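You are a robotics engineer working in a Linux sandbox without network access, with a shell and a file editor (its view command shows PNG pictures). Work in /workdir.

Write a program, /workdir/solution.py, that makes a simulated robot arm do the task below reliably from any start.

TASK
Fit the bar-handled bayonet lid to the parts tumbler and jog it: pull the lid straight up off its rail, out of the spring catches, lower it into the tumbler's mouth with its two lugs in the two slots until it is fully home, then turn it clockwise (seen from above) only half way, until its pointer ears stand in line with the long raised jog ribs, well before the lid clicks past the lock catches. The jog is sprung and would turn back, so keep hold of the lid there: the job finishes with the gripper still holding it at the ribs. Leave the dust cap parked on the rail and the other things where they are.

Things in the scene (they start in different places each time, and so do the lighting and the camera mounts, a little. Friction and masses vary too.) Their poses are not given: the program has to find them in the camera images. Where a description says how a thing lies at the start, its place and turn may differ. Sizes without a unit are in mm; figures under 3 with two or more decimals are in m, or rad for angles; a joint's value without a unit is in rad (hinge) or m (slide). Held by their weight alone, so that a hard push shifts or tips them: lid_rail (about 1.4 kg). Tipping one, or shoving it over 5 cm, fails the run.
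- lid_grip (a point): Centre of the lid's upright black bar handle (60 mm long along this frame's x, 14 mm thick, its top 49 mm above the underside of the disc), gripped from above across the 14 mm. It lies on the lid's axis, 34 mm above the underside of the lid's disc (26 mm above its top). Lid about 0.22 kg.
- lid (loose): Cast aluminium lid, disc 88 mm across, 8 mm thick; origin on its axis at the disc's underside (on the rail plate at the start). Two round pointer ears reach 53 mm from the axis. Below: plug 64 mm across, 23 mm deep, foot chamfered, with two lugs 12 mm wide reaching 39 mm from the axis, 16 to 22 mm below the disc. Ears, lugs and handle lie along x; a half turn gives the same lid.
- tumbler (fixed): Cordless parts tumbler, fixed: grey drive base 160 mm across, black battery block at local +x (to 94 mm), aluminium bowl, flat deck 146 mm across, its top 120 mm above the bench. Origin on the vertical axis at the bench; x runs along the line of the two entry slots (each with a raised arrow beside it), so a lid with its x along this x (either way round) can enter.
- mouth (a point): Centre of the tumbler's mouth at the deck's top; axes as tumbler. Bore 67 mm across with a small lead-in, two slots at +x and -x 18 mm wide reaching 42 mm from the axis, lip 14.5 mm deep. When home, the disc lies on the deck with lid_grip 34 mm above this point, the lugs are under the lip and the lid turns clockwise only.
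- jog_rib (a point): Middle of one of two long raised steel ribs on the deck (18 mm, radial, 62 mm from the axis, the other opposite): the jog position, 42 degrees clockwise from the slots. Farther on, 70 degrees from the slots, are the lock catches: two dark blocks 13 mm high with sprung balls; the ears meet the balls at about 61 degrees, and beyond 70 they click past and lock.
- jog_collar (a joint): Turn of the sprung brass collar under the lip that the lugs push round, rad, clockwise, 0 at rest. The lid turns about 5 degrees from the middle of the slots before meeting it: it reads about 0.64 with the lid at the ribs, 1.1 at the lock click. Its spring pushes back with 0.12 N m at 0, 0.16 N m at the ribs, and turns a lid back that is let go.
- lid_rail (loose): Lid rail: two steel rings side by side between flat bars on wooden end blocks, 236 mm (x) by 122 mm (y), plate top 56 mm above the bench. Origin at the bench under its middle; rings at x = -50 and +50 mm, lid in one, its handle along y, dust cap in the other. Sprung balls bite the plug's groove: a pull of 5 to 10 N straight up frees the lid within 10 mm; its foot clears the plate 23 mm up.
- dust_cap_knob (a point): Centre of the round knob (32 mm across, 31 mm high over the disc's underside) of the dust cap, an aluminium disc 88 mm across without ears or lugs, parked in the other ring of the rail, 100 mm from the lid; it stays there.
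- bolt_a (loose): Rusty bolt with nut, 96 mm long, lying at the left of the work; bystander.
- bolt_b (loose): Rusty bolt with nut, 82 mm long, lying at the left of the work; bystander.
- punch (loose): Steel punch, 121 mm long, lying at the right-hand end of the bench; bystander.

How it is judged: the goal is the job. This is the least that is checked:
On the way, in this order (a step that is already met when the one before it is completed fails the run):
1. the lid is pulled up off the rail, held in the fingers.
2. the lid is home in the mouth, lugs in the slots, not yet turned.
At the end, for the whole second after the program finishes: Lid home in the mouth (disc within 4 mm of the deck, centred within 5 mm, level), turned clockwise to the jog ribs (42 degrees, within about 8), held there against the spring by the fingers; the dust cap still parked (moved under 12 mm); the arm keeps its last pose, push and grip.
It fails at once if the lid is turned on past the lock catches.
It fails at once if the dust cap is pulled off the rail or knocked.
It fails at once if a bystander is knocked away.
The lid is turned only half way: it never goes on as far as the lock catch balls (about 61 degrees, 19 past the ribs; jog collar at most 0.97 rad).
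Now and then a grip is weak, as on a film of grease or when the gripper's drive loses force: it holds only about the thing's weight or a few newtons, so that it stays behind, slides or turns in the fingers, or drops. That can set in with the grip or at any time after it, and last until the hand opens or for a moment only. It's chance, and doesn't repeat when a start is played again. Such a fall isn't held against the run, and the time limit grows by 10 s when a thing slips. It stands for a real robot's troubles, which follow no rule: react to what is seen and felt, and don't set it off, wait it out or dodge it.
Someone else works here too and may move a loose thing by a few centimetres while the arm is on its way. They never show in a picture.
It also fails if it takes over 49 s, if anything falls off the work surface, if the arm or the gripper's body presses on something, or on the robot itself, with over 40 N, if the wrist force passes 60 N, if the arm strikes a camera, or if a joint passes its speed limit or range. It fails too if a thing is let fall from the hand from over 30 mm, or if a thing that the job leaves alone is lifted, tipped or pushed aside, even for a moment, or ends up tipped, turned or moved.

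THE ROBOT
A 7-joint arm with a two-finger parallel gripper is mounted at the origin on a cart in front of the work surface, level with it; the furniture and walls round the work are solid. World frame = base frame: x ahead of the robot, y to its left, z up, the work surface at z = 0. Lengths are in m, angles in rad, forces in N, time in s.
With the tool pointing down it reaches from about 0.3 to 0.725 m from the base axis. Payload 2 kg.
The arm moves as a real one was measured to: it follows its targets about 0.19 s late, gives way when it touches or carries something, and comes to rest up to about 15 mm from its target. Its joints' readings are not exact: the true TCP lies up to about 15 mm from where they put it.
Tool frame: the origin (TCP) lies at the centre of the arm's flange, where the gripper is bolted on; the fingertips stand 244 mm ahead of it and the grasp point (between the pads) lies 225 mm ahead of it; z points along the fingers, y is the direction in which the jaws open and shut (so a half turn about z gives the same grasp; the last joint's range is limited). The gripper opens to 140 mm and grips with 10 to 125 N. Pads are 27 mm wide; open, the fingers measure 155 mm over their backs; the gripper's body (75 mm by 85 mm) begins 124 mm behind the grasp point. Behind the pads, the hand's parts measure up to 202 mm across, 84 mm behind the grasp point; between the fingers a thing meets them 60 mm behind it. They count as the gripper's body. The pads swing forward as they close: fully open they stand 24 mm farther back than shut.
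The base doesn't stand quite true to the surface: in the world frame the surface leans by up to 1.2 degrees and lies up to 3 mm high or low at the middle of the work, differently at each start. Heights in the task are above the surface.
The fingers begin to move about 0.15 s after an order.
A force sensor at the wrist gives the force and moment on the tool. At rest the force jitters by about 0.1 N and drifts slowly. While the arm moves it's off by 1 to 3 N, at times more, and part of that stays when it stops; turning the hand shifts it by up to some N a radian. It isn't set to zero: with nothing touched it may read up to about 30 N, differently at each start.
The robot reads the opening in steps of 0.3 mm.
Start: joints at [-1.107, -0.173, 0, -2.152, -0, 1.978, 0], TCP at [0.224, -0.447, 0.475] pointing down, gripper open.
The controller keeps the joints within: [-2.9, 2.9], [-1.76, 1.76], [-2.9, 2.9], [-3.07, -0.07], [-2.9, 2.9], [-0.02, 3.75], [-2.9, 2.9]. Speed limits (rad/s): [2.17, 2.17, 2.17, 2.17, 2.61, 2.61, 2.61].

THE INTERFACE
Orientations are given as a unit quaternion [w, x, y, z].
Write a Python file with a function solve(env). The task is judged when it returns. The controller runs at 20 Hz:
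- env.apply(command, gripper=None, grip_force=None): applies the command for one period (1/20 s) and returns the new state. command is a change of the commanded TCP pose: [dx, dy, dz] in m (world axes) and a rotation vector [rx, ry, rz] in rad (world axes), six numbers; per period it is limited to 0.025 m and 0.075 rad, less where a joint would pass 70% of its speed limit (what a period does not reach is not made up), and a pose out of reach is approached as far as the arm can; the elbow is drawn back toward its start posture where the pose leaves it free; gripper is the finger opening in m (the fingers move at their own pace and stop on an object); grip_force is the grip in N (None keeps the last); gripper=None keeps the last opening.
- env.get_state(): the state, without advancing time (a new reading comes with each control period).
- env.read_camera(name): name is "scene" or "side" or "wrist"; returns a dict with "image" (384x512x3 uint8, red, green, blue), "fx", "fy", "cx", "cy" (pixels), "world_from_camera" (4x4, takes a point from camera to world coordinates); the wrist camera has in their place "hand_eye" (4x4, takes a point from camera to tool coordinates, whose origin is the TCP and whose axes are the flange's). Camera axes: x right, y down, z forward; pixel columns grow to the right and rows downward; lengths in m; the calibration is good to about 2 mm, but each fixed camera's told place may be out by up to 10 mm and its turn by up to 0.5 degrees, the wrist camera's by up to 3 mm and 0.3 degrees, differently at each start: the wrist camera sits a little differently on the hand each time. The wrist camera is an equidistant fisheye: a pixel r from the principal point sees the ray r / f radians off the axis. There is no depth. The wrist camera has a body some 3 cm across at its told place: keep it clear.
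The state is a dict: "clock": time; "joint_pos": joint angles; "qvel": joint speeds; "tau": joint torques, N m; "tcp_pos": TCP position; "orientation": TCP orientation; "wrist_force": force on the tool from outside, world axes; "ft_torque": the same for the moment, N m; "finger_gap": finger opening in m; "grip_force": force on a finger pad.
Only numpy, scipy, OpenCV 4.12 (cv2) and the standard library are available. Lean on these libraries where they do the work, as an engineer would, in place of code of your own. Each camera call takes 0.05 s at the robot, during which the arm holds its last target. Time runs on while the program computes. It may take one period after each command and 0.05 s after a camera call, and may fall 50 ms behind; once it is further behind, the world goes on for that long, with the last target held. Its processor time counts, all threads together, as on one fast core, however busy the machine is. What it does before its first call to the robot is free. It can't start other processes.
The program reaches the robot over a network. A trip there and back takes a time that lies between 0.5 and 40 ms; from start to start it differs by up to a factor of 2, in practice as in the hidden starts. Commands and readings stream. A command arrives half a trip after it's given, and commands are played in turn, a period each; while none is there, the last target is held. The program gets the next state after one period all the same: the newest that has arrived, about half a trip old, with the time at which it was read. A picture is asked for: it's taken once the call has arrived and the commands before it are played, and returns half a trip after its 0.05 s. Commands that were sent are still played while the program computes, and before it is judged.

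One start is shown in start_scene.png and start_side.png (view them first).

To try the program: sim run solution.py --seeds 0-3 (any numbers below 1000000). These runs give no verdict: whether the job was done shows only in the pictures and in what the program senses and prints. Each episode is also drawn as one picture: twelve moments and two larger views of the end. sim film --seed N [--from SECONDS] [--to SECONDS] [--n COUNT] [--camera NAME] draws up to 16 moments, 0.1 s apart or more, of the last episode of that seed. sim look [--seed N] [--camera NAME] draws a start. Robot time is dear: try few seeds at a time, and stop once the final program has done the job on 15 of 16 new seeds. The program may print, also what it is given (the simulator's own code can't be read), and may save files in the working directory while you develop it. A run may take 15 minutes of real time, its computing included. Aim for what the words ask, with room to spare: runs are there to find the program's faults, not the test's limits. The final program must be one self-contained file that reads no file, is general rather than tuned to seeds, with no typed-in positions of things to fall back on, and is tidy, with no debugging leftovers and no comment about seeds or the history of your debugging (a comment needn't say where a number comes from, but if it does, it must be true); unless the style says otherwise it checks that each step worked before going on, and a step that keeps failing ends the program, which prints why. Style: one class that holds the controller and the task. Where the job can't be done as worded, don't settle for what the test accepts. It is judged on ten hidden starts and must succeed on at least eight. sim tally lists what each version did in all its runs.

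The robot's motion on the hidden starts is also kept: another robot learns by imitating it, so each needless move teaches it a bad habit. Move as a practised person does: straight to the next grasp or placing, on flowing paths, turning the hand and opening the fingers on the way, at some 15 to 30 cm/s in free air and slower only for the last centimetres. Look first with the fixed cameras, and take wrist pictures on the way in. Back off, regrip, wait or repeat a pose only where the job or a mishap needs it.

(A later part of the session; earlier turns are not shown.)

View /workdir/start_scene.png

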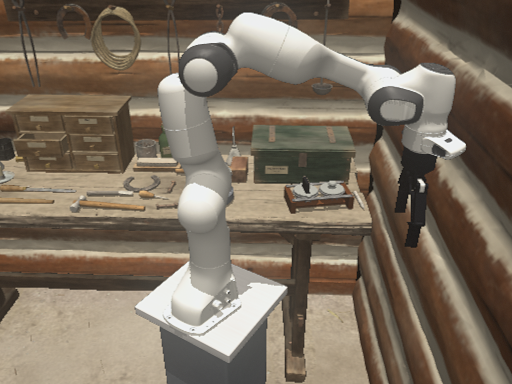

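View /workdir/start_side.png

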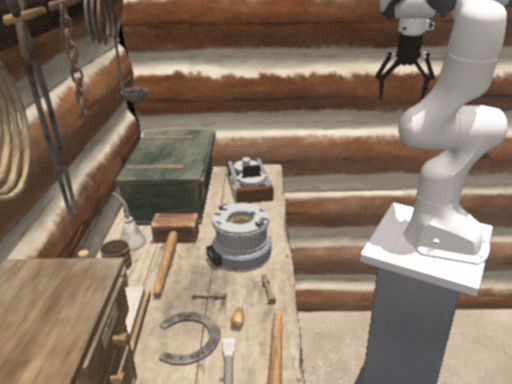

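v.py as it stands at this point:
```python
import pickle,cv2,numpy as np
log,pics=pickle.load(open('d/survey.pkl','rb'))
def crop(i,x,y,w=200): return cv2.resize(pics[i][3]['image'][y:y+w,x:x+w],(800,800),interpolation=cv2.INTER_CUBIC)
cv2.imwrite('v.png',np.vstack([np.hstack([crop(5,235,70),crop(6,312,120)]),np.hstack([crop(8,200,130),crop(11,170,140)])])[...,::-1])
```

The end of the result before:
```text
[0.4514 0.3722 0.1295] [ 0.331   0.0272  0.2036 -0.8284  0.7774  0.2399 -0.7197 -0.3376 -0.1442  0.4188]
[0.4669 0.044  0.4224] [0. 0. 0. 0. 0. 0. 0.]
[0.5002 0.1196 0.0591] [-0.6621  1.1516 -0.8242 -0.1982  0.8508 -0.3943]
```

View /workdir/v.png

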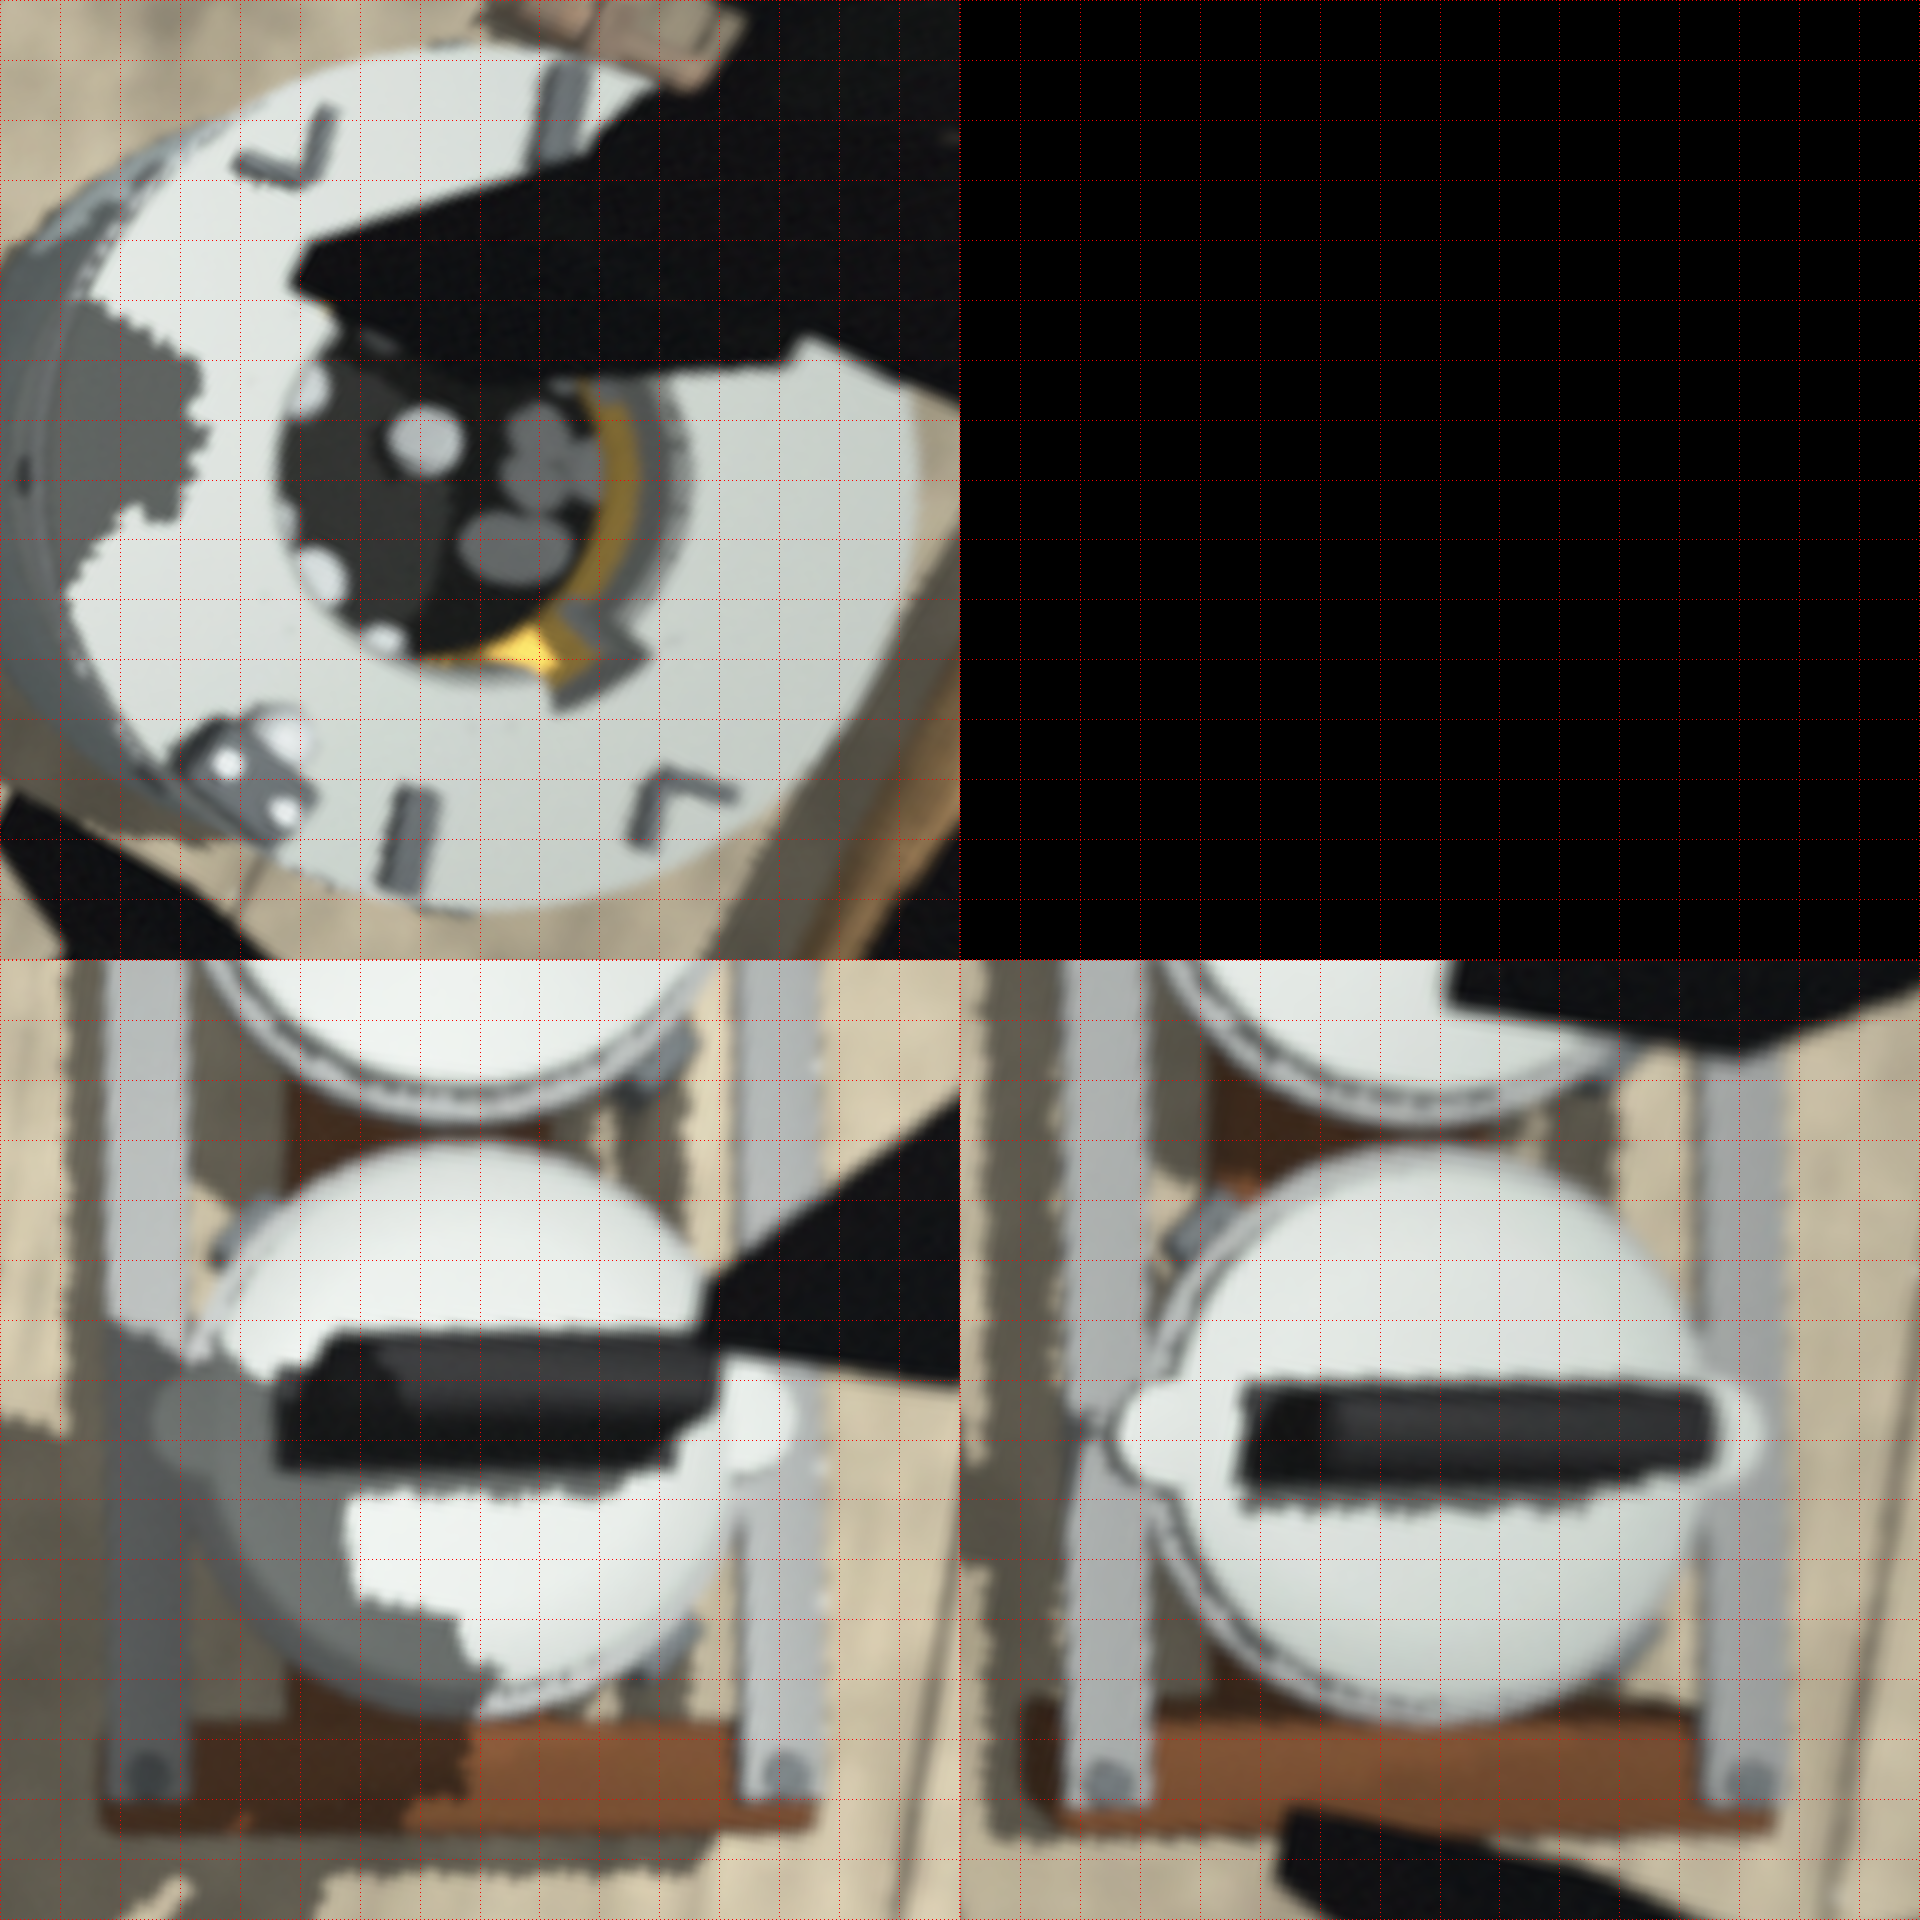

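```bash
cd /workdir; cat > vis.py <<'E'
from collections import namedtuple

import cv2
import numpy as np
from scipy.optimize import least_squares
from scipy.spatial.transform import Rotation

cv2.setNumThreads(1)

MM = 1e-3
DEG = np.pi / 180
UP = np.array([0.0, 0.0, 1.0])

DECK_Z = 120 * MM
RAIL_Z = 56 * MM
REACH = (0.28, 0.76)


# ---------------------------------------------------------------- poses

def pose(position, rotation=Rotation.identity()):
    matrix = np.eye(4)
    matrix[:3, :3], matrix[:3, 3] = rotation.as_matrix(), position
    return matrix


def level_pose(position, yaw):
    return pose(position, Rotation.from_rotvec(yaw * UP))


def yaw_of(matrix):
    return np.arctan2(matrix[1, 0], matrix[0, 0])


def transform(matrix, points):
    return points @ matrix[:3, :3].T + matrix[:3, 3]


# ---------------------------------------------------------------- edge models
# An edge model has a row per point: position, direction of the edge, polarity. Polarity is +1
# where the picture is brighter to the right of that direction (seen from above), -1 where darker.

def arc(radius, z, count, polarity, centre=(0, 0), start=0, stop=360):
    a = (start + (np.arange(count) + 0.5) / count * (stop - start)) * DEG
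    c, s, one = np.cos(a), np.sin(a), np.ones(count)
    return np.c_[np.c_[centre[0] + radius * c, centre[1] + radius * s, z * one] * MM,
                 -s, c, 0 * one, polarity * one]


def line(a, b, count, polarity):
    a, b = np.array(a) * MM, np.array(b) * MM
    points = a + (np.arange(count)[:, None] + 0.5) / count * (b - a)
    return np.c_[points, np.tile([*(b - a) / np.linalg.norm(b - a), polarity], (count, 1))]


def dark_bar(a, b, width, z, count):
    a, b = np.array(a, float), np.array(b, float)
    side = np.array([(b - a)[1], (a - b)[0]]) / np.linalg.norm(b - a) * width / 2
    return np.vstack([line([*a + side, z], [*b + side, z], count, 1),
                      line([*b - side, z], [*a - side, z], count, 1),
                      line([*a - side / 2, z], [*a + side / 2, z], 2, 1)])


def turned(edges, degrees):
    r = Rotation.from_rotvec(degrees * DEG * UP)
    return np.c_[r.apply(edges[:, :3]), r.apply(edges[:, 3:6]), edges[:, 6]]


def both_ways(*parts):
    edges = np.vstack(parts)
    return np.vstack([edges, turned(edges, 180)])


DECK_RIMS = np.vstack([arc(73, 0, 60, -1), both_ways(arc(34.5, -1, 14, 1, start=20, stop=160))])
DECK_MARKS = both_ways(
    dark_bar((66, 8.5), (58.5, 1.8), 3.5, 1.5, 5), dark_bar((66, -8.5), (58.5, -1.8), 3.5, 1.5, 5),
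    turned(dark_bar((53, 0), (71, 0), 6.3, 2, 8), -42),
    line((42, -7, 0), (42, 7, 0), 5, 1), line((36, -9, 0), (41, -9, 0), 2, 1),
    line((41, 9, 0), (36, 9, 0), 2, 1))
DECK = np.vstack([DECK_RIMS, DECK_MARKS])
DISC = both_ways(arc(44, 8, 22, -1, start=14, stop=166), arc(9, 8, 7, -1, (44, 0), -80, 80))
RING = both_ways(arc(49, 0, 16, -1, start=35, stop=145))
HANDLE = np.array([(x, y, z) for x in (-30, 30) for y, z in
                   [(-7, 8), (7, 8), (-7, 42), (7, 42), (-5, 47), (5, 47), (0, 49)]], float)


def handle_outline(view, lid):
    """Edge model of the black handle's silhouette in this view."""
    pixels = view.project(transform(lid, HANDLE * MM)).astype(np.float32)
    hull = HANDLE[cv2.convexHull(pixels, clockwise=True, returnPoints=False).ravel()]
    return np.vstack([line(a, b, max(1, int(np.linalg.norm(b - a) / 4)), 1)
                      for a, b in zip(hull, np.roll(hull, -1, 0))])


def deck_edges(view, deck):
    return DECK


def lid_edges(view, lid):
    outline = handle_outline(view, lid)
    hull = view.project(transform(lid, outline[:, :3])).astype(np.float32)
    clear = [cv2.pointPolygonTest(hull, tuple(p), True) < -2.5
             for p in view.project(transform(lid, DISC[:, :3])).tolist()]
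    return np.vstack([outline, DISC[clear]])


def parked_lid_edges(view, lid):
    return np.vstack([lid_edges(view, lid), RING])


# ---------------------------------------------------------------- pictures

Match = namedtuple("Match", "pose score")


class View:
    """One picture, with the pose of its camera and a mask of what the hand hides."""

    def __init__(self, shot, tool=None, gap=0.0):
        self.fisheye = tool is not None
        self.camera = tool @ shot["hand_eye"] if self.fisheye else shot["world_from_camera"]
        self.from_world = np.linalg.inv(self.camera)
        self.focal = np.array([shot["fx"], shot["fy"]])
        self.centre = np.array([shot["cx"], shot["cy"]])
        self.grey = cv2.GaussianBlur(shot["image"].astype(np.float32) @ np.float32([0.1, 0.3, 0.6]), (0, 0), 0.6)
        self.free = np.zeros(self.grey.shape, np.uint8)
        self.free[4:-4, 4:-4] = 1
        if self.fisheye:
            self.hide_hand(tool, gap)

    def project(self, points):
        q = transform(self.from_world.astype(points.dtype), points)
        x, y, z = q[..., 0], q[..., 1], q[..., 2]
        if self.fisheye:
            r = np.sqrt(x * x + y * y) + 1e-9
            k = np.arctan2(r, z) / r
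        else:
            k = 1 / z
        (fx, fy), (cx, cy) = self.focal.tolist(), self.centre.tolist()
        return np.stack([x * k * fx + cx, y * k * fy + cy], -1)

    def on_plane(self, pixels, z):
        """Where the rays of these pixels meet the level plane at height z."""
        a = (pixels - self.centre) / self.focal
        r = np.linalg.norm(a, axis=1) + 1e-9
        rays = np.c_[a * (np.sin(r) / r)[:, None], np.cos(r)] if self.fisheye else np.c_[a, np.ones(len(a))]
        rays = rays @ self.camera[:3, :3].T
        return self.camera[:3, 3] + rays * (z - self.camera[2, 3]) / np.minimum(rays[:, 2:], -1e-3)

    def hide(self, points):
        cv2.fillConvexPoly(self.free, cv2.convexHull(self.project(points).round().astype(np.int32)), 0)

    def hide_hand(self, tool, gap):
        pad, tip = gap / 2 / MM, 246 - 24 * (gap / 0.14) ** 2.5
        blocks = [[(16, pad - 2, tip), (16, pad + 10, tip), (16, pad - 2, tip - 72), (16, pad + 14, tip - 72)],
                  [(21, pad + 4, tip - 58), (21, pad + 36, tip - 58), (21, pad * 0.5 + 62, 110), (21, 8, 110)],
                  [(21, 0, 150), (21, 40, 150), (40, 0, 90), (40, 60, 90)]]
        for block in blocks:
            for side in (-1, 1):
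                corners = np.array([(s * x, side * y, z) for x, y, z in block for s in (-1, 1)])
                self.hide(transform(tool, corners * MM))

    def sample(self, image, pixels, mode=cv2.INTER_LINEAR):
        return cv2.remap(image, pixels.astype(np.float32), None, mode)

    def place(self, edges, where):
        """Pixels of an edge model at a pose, and the normals that point to the brighter side."""
        pixels = self.project(transform(where, edges[:, :3]))
        along = self.project(transform(where, edges[:, :3] + MM * edges[:, 3:6])) - pixels
        along /= np.linalg.norm(along, axis=1, keepdims=True) + 1e-9
        return pixels, np.c_[-along[:, 1], along[:, 0]] * edges[:, 6:]

    def slopes(self, blur):
        """Brightness gradient, relative and saturating, so that edges count alike in light and shadow."""
        grey = cv2.GaussianBlur(np.log(self.grey + 10), (0, 0), blur)
        gx, gy = (cv2.Sobel(grey, cv2.CV_32F, *d, scale=1 / 8) for d in ((1, 0), (0, 1)))
        gain = self.free / (cv2.magnitude(gx, gy) + np.float32(0.05))
        return cv2.merge([gx * gain, gy * gain])

    def spots(self, z, step, near=None, radius=0.0):
        """Places at height z within the arm's reach (and near a guess), a few pixels apart."""
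        low, high = np.zeros(2), np.array(self.grey.shape[::-1], float)
        if near is not None:
            box = self.project(np.array([*near[:2], z]) + arc(radius / MM, 0, 12, 0)[:, :3])
            low, high = np.maximum(low, box.min(0)), np.minimum(high, box.max(0))
        pixels = np.mgrid[low[0]:max(low[0], high[0]):step, low[1]:max(low[1], high[1]):step].reshape(2, -1).T
        points = self.on_plane(pixels, z)
        distance = np.hypot(points[:, 0], points[:, 1])
        keep = (distance > REACH[0]) & (distance < REACH[1]) & (points[:, 0] > 0)
        if near is not None:
            keep &= np.linalg.norm(points[:, :2] - near[:2], axis=1) < radius
        return points[keep]

    def scores(self, slopes, edges, where, spots):
        """How well an edge model, turned as at the pose where, matches at each spot."""
        normals = self.place(edges, where)[1].astype(np.float32)
        offsets = (edges[:, :3] @ where[:3, :3].T).astype(np.float32)
        found = self.sample(slopes, self.project(spots.astype(np.float32)[:, None] + offsets), cv2.INTER_NEAREST)
        return found.reshape(len(spots), -1) @ normals.ravel() / len(edges)

    def best(self, slopes, model, spots, yaws):
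        middle = np.median(spots, axis=0)
        table = []
        for yaw in yaws:
            where = level_pose(middle, yaw)
            table.append(self.scores(slopes, model(self, where), where, spots))
        i, j = np.unravel_index(np.argmax(table), (len(yaws), len(spots)))
        return Match(level_pose(spots[j], yaws[i]), table[i][j])

    def search_deck(self, near=None, radius=0.0):
        slopes = self.slopes(1.5 if self.fisheye else 0.8)
        spots = self.spots(DECK_Z if near is None else near[2], 3 if self.fisheye else 1.5, near, radius)
        if not len(spots):
            return Match(None, 0.0)
        rims = self.scores(slopes, DECK_RIMS[::2], pose(np.median(spots, axis=0)), spots)
        centre = spots[np.argmax(rims)]
        spots = self.spots(centre[2], 2 if self.fisheye else 1, centre, 8 * MM)
        return self.best(slopes, deck_edges, np.vstack([centre, spots]), np.arange(0, 180, 4) * DEG)

    def search_lid(self, z, near=None, radius=0.0):
        spots = self.spots(z, 3 if self.fisheye else 1.5, near, radius)
        if not len(spots):
            return Match(None, 0.0)
        core = self.project(spots[:, None] + np.outer([16, 28, 40], UP) * MM)
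        disc = self.project(spots[:, None] + arc(37, 8, 8, 0)[:, :3])
        core_grey = self.sample(self.grey, core).max(1)
        disc_grey = np.median(self.sample(self.grey, disc), axis=1)
        contrast = (disc_grey + 10) / (core_grey + 10) * self.sample(self.free, core, cv2.INTER_NEAREST).max(1)
        spots = spots[np.argsort(-contrast)[:200]]
        return self.best(self.slopes(1.5 if self.fisheye else 0.8), lid_edges, spots, np.arange(0, 180, 10) * DEG)

    def fit(self, model, guess, spread, ranges=(6, 3, 2)):
        """Fit a model's pose to the nearest edges. spread: how far (m, rad) the guess may be out.
        The score is the share of the model's visible points that end up on an edge."""
        def moved(x):
            d = x * spread
            return pose(guess[:3, 3] + d[:3], Rotation.from_rotvec(d[3:]) * Rotation.from_matrix(guess[:3, :3]))

        x = np.zeros(6)
        for reach in ranges:
            edges = model(self, moved(x))
            pixels, normals = self.place(edges, moved(x))
            steps = np.arange(-reach - 1, reach + 1.1, 0.5)
            probes = pixels[:, None] + steps[:, None] * normals[:, None]
            visible = self.sample(self.free, probes[:, abs(steps) <= 2], cv2.INTER_NEAREST).all(1)
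            profile = self.sample(self.grey, probes)
            rise = (profile[:, 2:] - profile[:, :-2]) / (profile.mean(1, keepdims=True) + 10)
            inner, steps = rise[:, 1:-1], steps[2:-2]
            peaks = (inner >= rise[:, :-2]) & (inner > rise[:, 2:]) & (inner > 0.02)
            k = np.argmax(peaks * np.sqrt(np.clip(inner, 0, 0.3)) * np.exp(-0.5 * (steps / reach) ** 2), axis=1)
            rows = np.flatnonzero(visible & peaks.any(1))
            if len(rows) < 20:
                return Match(guess, 0.0)
            a, b, c = (rise[rows, k[rows] + i] for i in range(3))
            offset = steps[k[rows]] + 0.25 * (a - c) / (a - 2 * b + c)
            weight = np.minimum(1, np.sqrt(b / 0.1))
            points, normals, pixels = edges[rows, :3], normals[rows], pixels[rows]
            jacobian = np.array([((self.project(transform(moved(x + 0.01 * e), points)) - pixels) * normals).sum(1)
                                 for e in np.eye(6)]).T / 0.01
            system = np.vstack([jacobian * weight[:, None], np.eye(6)])
            wanted = np.r_[(offset + jacobian @ x) * weight, np.zeros(6)]

            def loss(z):
                scale = np.r_[np.full(len(rows), (reach / 4) ** 2), np.full(6, 1e6)]
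                t = 1 + z / scale
                return np.array([scale * np.log(t), 1 / t, 0 * t])

            solved = least_squares(lambda v: system @ v - wanted, x, lambda v: system.copy(), loss=loss, max_nfev=8).x
            miss, x = offset - jacobian @ (solved - x), solved
        self.dbg = (pixels, normals, offset, miss)
        return Match(moved(x), np.sum(abs(miss) < 1) / max(visible.sum(), 0.4 * len(edges)))
E
cat > t1.py <<'E'
import pickle,time
from vis import *
np.set_printoptions(precision=1,suppress=True,linewidth=200)
ims=[]
def draw(v,img,edges,T,half,sc):
    px,n=v.place(edges,T); c=v.project(T[:3,3]); 
    M=np.array([[sc,0,(half-c[0])*sc],[0,sc,(half-c[1])*sc]]); im=cv2.warpAffine(img,M,(int(2*half*sc),)*2,flags=cv2.INTER_CUBIC)
    fr=cv2.warpAffine(v.free,M,(int(2*half*sc),)*2,flags=cv2.INTER_NEAREST); im[fr==0,2]=im[fr==0,2]//2+100
    for p in px: cv2.circle(im,tuple(((p-c+half)*sc).round().astype(int).tolist()),1,(255,0,0),-1)
    return im
if __name__=='__main__':
  for k in range(12):
    d=pickle.load(open(f'd/start{k}.pkl','rb')); row=[]
    for cam in ('side','scene'):
        t=time.time();v=View(d[cam]); a=v.search_deck(); t1=time.time();b=v.search_lid(RAIL_Z);t2=time.time()
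        print(k,cam,'deck',a.pose[:2,3]*1e3,round(yaw_of(a.pose)/DEG),'%.2f'%a.score,'lid',b.pose[:2,3]*1e3,round(yaw_of(b.pose)/DEG),'%.2f'%b.score,'%.3f %.3f'%(t1-t,t2-t1))
        row+=[draw(v,d[cam]['image'],DECK,a.pose,40,3),draw(v,d[cam]['image'],lid_edges(v,b.pose),b.pose,40,3)]
    ims.append(np.hstack(row))
  cv2.imwrite('v.png',np.vstack([np.hstack(ims[i:i+2]) for i in range(0,12,2)])[...,::-1])
E
export OMP_NUM_THREADS=1 OPENBLAS_NUM_THREADS=1; python3 t1.py
```

View /workdir/v.png

```text
0 side deck [599.5   5.3] 60 0.38 lid [420.7 354.6] 30 0.72 0.082 0.040
0 scene deck [610.5  -1.9] 64 0.45 lid [700.  122.6] 0 0.44 0.039 0.038
1 side deck [431.6 382.1] 176 0.43 lid [538.6  73.4] 40 0.68 0.044 0.036
1 scene deck [417.2  47.2] 84 0.24 lid [557.4  42.7] 40 0.68 0.037 0.035
2 side deck [501.5 179.9] 80 0.28 lid [531.2 126.9] 10 0.68 0.044 0.040
2 scene deck [472.3 -60.1] 92 0.27 lid [526.6 111.6] 20 0.63 0.037 0.033
3 side deck [608.8 -12.2] 16 0.44 lid [516.8 150.9] 10 0.72 0.100 0.050
3 scene deck [599.6 -21.8] 168 0.44 lid [506.4 140. ] 10 0.67 0.053 0.033
4 side deck [641.1 -60.7] 36 0.38 lid [466.  210.8] 10 0.71 0.042 0.036
4 scene deck [622.8 -36.1] 40 0.43 lid [450.1 217.2] 10 0.53 0.039 0.033
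5 side deck [436.6 324.1] 24 0.44 lid [566.3 123.8] 20 0.71 0.044 0.036
5 scene deck [583.2 308.1] 68 0.25 lid [578.6 141.5] 30 0.68 0.038 0.034
6 side deck [433.7 281.7] 4 0.45 lid [508.4 116.8] 20 0.56 0.043 0.035
6 scene deck [420.2  93. ] 176 0.23 lid [507.3 109.8] 30 0.62 0.039 0.039
7 side deck [631.4 -39.7] 12 0.43 lid [510.5 173.2] 50 0.63 0.045 0.036
7 scene deck [611.6 -54.2] 12 0.44 lid [496.6 168.4] 40 0.66 0.036 0.036
8 side deck [421.  329.5] 8 0.39 lid [519.7 159.1] 40 0.51 0.044 0.038
8 scene deck [454.1  69.9] 96 0.20 lid [537.1 148.4] 40 0.63 0.037 0.034
9 side deck [615.4  38.3] 52 0.38 lid [381.7 372.7] 50 0.72 0.042 0.036
9 scene deck [640.6   2.1] 52 0.45 lid [482.4 228.9] 20 0.41 0.038 0.034
10 side deck [460.5 242.7] 52 0.35 lid [615.9 -26.6] 30 0.60 0.043 0.035
10 scene deck [491.1   8.4] 80 0.21 lid [631.5  -4.1] 30 0.61 0.040 0.034
11 side deck [459.5 389.6] 0 0.36 lid [597.5  93.3] 20 0.66 0.042 0.035
11 scene deck [498.6 -80. ] 56 0.21 lid [556.3  81.4] 20 0.67 0.036 0.034
```

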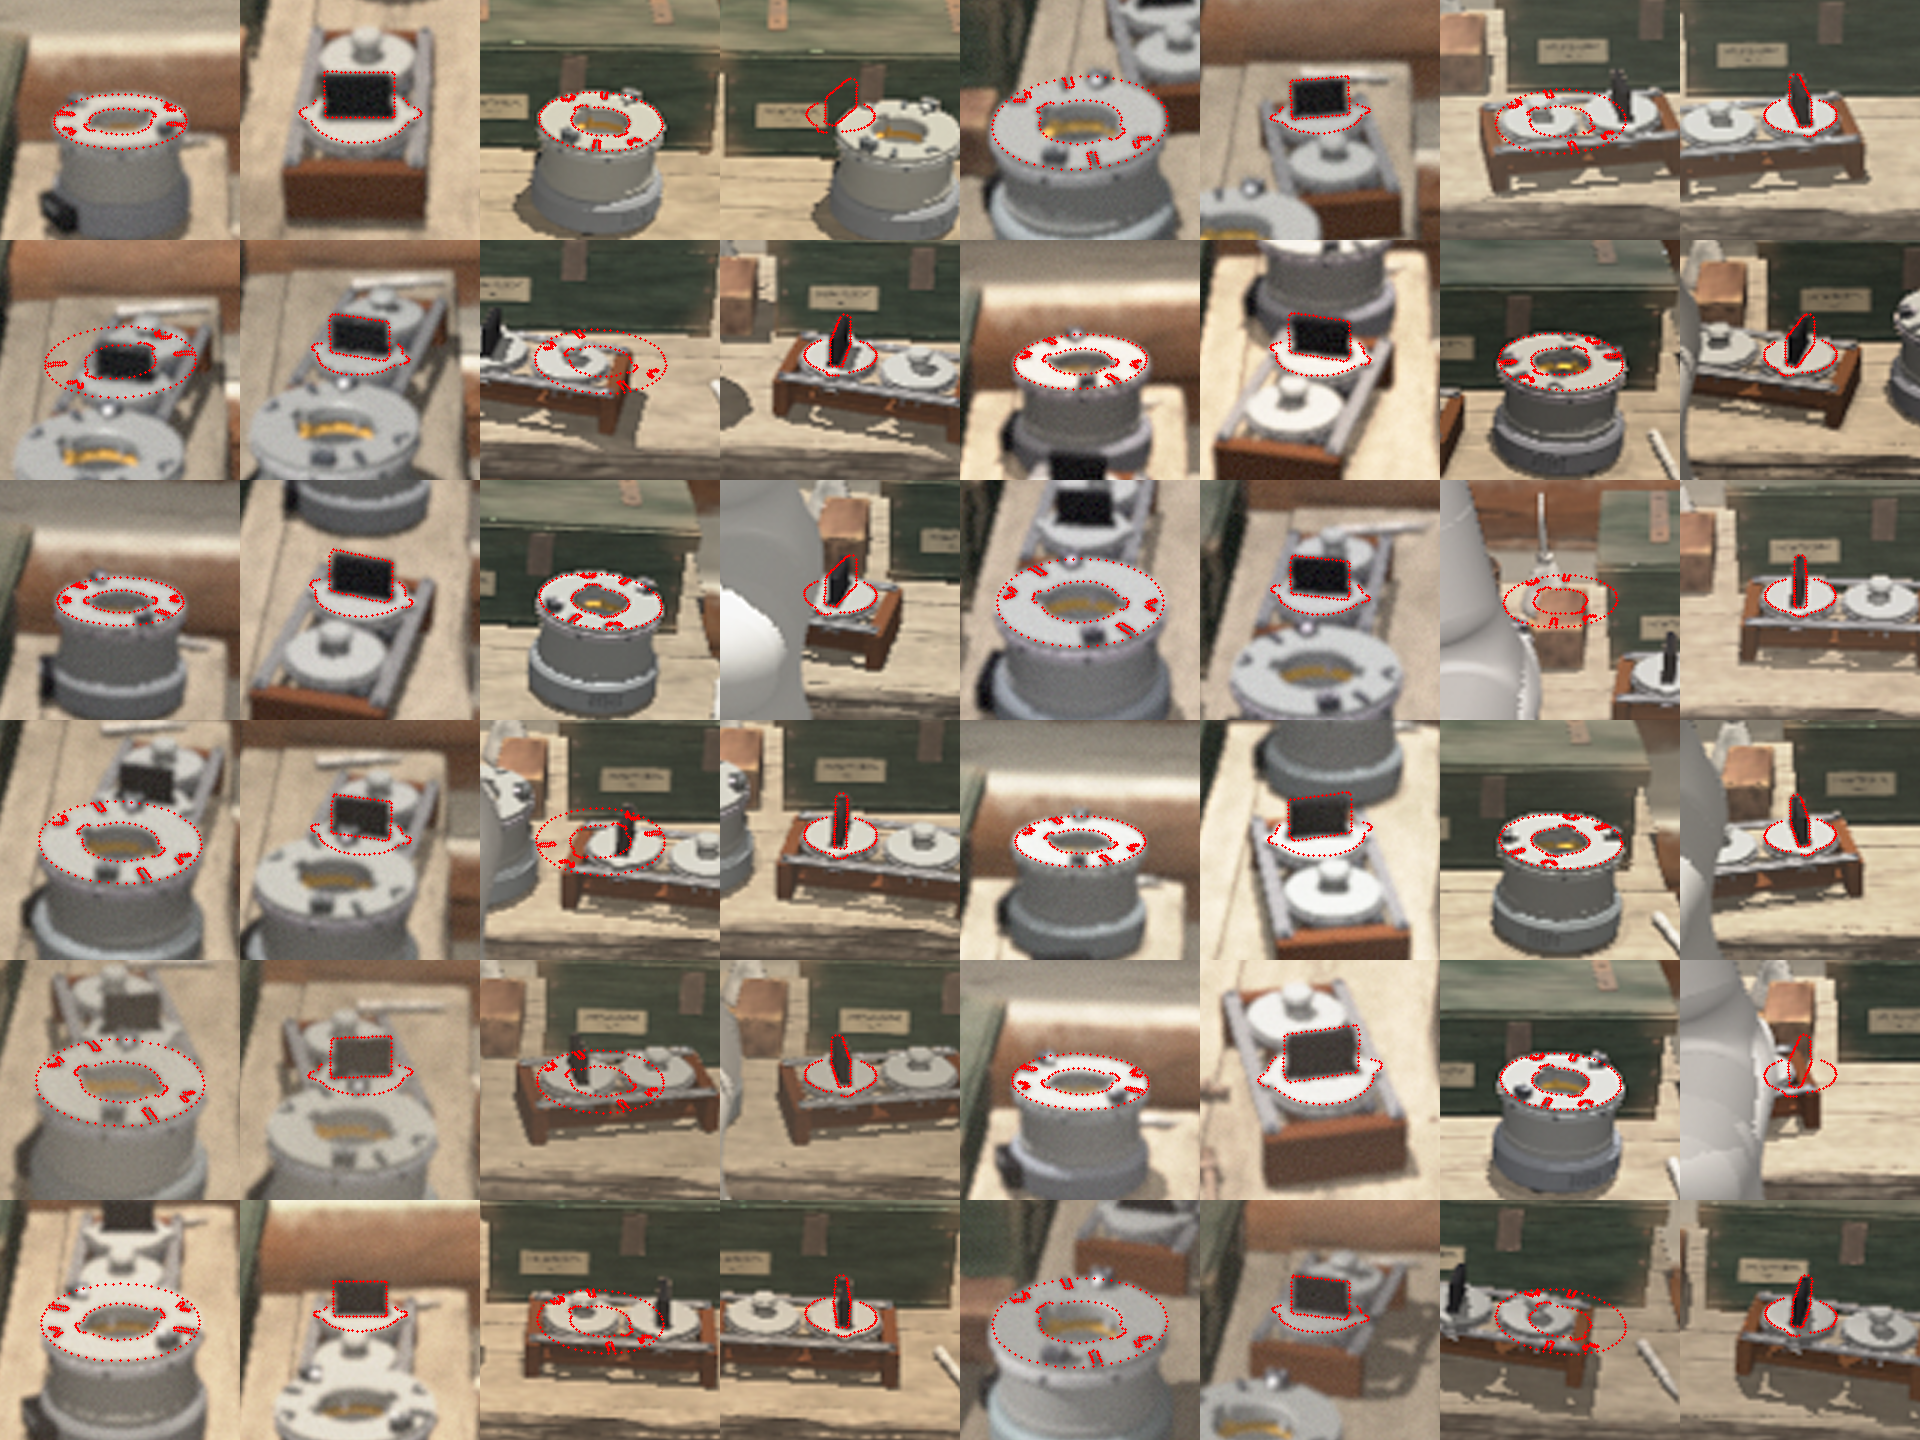

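```bash
cd /workdir; python3 - <<'E'
s=open('vis.py').read()
a=s.index("        centre = spots[np.argmax(rims)]"); b=s.index("    def search_lid")
s=s[:a]+'''        finalists = []
        for _ in range(1 if self.fisheye else 6):
            centre = spots[np.argmax(rims)]
            rims[np.linalg.norm(spots - centre, axis=1) < 25 * MM] = -1
            around = np.vstack([centre, self.spots(centre[2], 2 if self.fisheye else 1, centre, 7 * MM)])
            finalists.append(self.best(slopes, deck_edges, around, np.arange(0, 180, 5) * DEG))
        return max(finalists, key=lambda match: match.score)

'''+s[b:]
open('vis.py','w').write(s)
E
export OMP_NUM_THREADS=1 OPENBLAS_NUM_THREADS=1; python3 t1.py | grep side
cat > t2.py <<'E'
from t1 import *
from scipy.spatial.transform import Slerp
log,pics=pickle.load(open('d/survey.pkl','rb'))
def tp(s): return pose(s['tcp_pos'],Rotation.from_quat(s['orientation'],scalar_first=True))
def desc(m): 
    if m.pose is None: return 'none'
    return f"{m.pose[:3,3]*1e3} yaw {yaw_of(m.pose)/DEG:.1f} tilt {m.pose[:2,2]/DEG} s {m.score:.2f}"
A=[];B=[]
for i,(tag,a,b,c) in enumerate(pics):
    t=time.time();v=View(c,tp(b),b['finger_gap']); t0=time.time()
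    m=v.search_lid(RAIL_Z,np.array([.5386,.0734]),.09);t1=time.time()
    print(i,tag,'vel',(b['tcp_pos']-a['tcp_pos'])/(b['clock']-a['clock'])*1e3)
    if m.pose is not None:
        f=v.fit(parked_lid_edges,m.pose,np.array([.01,.01,.01,.015,.015,.1]));t2=time.time()
        print('   lid',desc(m),'|',desc(f),'%.3f %.3f %.3f'%(t0-t,t1-t0,t2-t1))
        A.append(draw(v,c['image'],parked_lid_edges(v,f.pose),f.pose,65,3))
    t0=time.time();m=v.search_deck(np.array([.4316,.382,.12]),.07);t1=time.time()
    if m.pose is not None and i>=5:
        f=v.fit(deck_edges,m.pose,np.array([.01,.01,.01,.015,.015,.1]));t2=time.time()
        print('   deck',desc(m),'|',desc(f),'%.3f %.3f'%(t1-t0,t2-t1))
        B.append(draw(v,c['image'],DECK,f.pose,97.5,2))
A+=B
while len(A)%5:A.append(A[0]*0)
cv2.imwrite('v.png',np.vstack([np.hstack(A[i:i+5]) for i in range(0,len(A),5)])[...,::-1])
E
python3 t2.py
```

View /workdir/v.png

```text
0 side deck [601.5   6.2] 60 0.38 lid [420.7 354.6] 30 0.72 0.100 0.038
1 side deck [432.4 383.6] 0 0.43 lid [538.6  73.4] 40 0.68 0.069 0.035
2 side deck [432.1 330.4] 5 0.38 lid [531.2 126.9] 10 0.68 0.070 0.038
3 side deck [607.4 -11.8] 15 0.44 lid [516.8 150.9] 10 0.72 0.077 0.038
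4 side deck [639.8 -60.4] 35 0.38 lid [466.  210.8] 10 0.71 0.080 0.037
5 side deck [436.6 324.1] 25 0.43 lid [566.3 123.8] 20 0.71 0.069 0.038
6 side deck [432.4 281.9] 5 0.43 lid [508.4 116.8] 20 0.56 0.066 0.034
7 side deck [630.1 -39.4] 10 0.41 lid [510.5 173.2] 50 0.63 0.068 0.036
8 side deck [421.  329.5] 10 0.38 lid [519.7 159.1] 40 0.51 0.072 0.035
9 side deck [614.   38.6] 55 0.38 lid [381.7 372.7] 50 0.72 0.070 0.037
10 side deck [459.2 243. ] 50 0.35 lid [615.9 -26.6] 30 0.60 0.076 0.036
11 side deck [460.2 391.3] 0 0.35 lid [597.5  93.3] 20 0.66 0.073 0.035
0 mv vel [129.3 276.8  18.3]
   lid [489.  131.6  56. ] yaw 100.0 tilt [0. 0.] s 0.30 | [493.3 134.9  46.6] yaw 95.0 tilt [-0.5  0.2] s 0.30 0.002 0.025 0.012
1 rest vel [-0.3  0.9  0.7]
   lid [568.2  39.7  56. ] yaw 40.0 tilt [0. 0.] s 0.44 | [567.6  38.   55.5] yaw 38.0 tilt [-0.5  0.7] s 0.68 0.001 0.025 0.010
2 mv vel [105.2 -11.5 -65.2]
   lid [570.   33.5  56. ] yaw 40.0 tilt [0. 0.] s 0.56 | [572.   38.   53.4] yaw 39.5 tilt [-0.3  0.5] s 0.62 0.002 0.025 0.010
3 rest vel [ 0.1 -0.2 -0.6]
   lid [565.8  37.9  56. ] yaw 40.0 tilt [0. 0.] s 0.56 | [566.   38.9  54.7] yaw 40.2 tilt [-0.8  0.8] s 0.66 0.002 0.026 0.011
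4 mv vel [  7.   -0.3 -82.4]
   lid [563.8  38.2  56. ] yaw 40.0 tilt [0. 0.] s 0.52 | [565.7  39.4  51.2] yaw 39.7 tilt [-0.5  0.8] s 0.63 0.001 0.025 0.010
5 rest vel [ 0.1  0.1 -0.2]
   lid [564.1  39.1  56. ] yaw 40.0 tilt [0. 0.] s 0.43 | [565.1  40.   55.5] yaw 39.5 tilt [-0.4  0.7] s 0.62 0.001 0.023 0.009
6 mv vel [-135.8  211.6   58.2]
   lid [564.   48.9  56. ] yaw 40.0 tilt [0. 0.] s 0.56 | [561.   51.4  64.3] yaw 39.3 tilt [-0.2 -0.7] s 0.71 0.001 0.023 0.009
   deck [446.  380.1 120. ] yaw 0.0 tilt [0. 0.] s 0.28 | [447.8 375.3 125.6] yaw -0.7 tilt [-0.1 -0. ] s 0.87 0.011 0.007
7 rest vel [-1.2  1.6  0.3]
   lid [572.2  39.6  56. ] yaw 40.0 tilt [0. 0.] s 0.67 | [568.4  42.6  65. ] yaw 38.9 tilt [-0.6 -0.1] s 0.90 0.001 0.023 0.009
   deck [454.3 370.2 120. ] yaw 0.0 tilt [0. 0.] s 0.20 | [455.4 365.8 127. ] yaw -1.0 tilt [0.  0.1] s 0.72 0.014 0.008
8 mv vel [-56.4 141.2 -73.7]
   lid [566.2  49.9  56. ] yaw 40.0 tilt [0. 0.] s 0.62 | [565.1  51.4  61.6] yaw 38.6 tilt [-0.5 -0.2] s 0.84 0.001 0.022 0.009
   deck [452.3 376.9 120. ] yaw 0.0 tilt [0. 0.] s 0.15 | [451.4 374.1 127.1] yaw -0.6 tilt [0.  0.1] s 0.55 0.014 0.007
9 rest vel [-1.   1.1 -0. ]
   lid [570.4  39.1  56. ] yaw 40.0 tilt [0. 0.] s 0.46 | [569.1  44.   63.9] yaw 38.6 tilt [-0.9  0. ] s 0.92 0.001 0.022 0.009
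   deck [395.6 352.8 120. ] yaw 70.0 tilt [0. 0.] s 0.06 | [396.3 352.4 113.4] yaw 69.5 tilt [-0. -0.] s 0.13 0.017 0.007
10 mv vel [  5.    3.2 -81.4]
   lid [508.7 121.   56. ] yaw 170.0 tilt [0. 0.] s 0.29 | [506.  121.6  55.4] yaw 169.1 tilt [-0.5  0.2] s 0.54 0.001 0.021 0.009
   deck [404.6 356.1 120. ] yaw 65.0 tilt [0. 0.] s 0.06 | [406.2 353.3 123.5] yaw 61.9 tilt [ 0. -0.] s 0.13 0.018 0.007
11 rest vel [ 0.1 -0.  -0. ]
   lid [506.6 123.7  56. ] yaw 160.0 tilt [0. 0.] s 0.30 | [505.  122.3  60.1] yaw 156.8 tilt [-0.5  0.2] s 0.47 0.001 0.021 0.010
   deck [367.6 391.7 120. ] yaw 160.0 tilt [0. 0.] s 0.09 | [367.9 390.1 123.9] yaw 159.5 tilt [-0.1 -0.1] s 0.18 0.024 0.007
```

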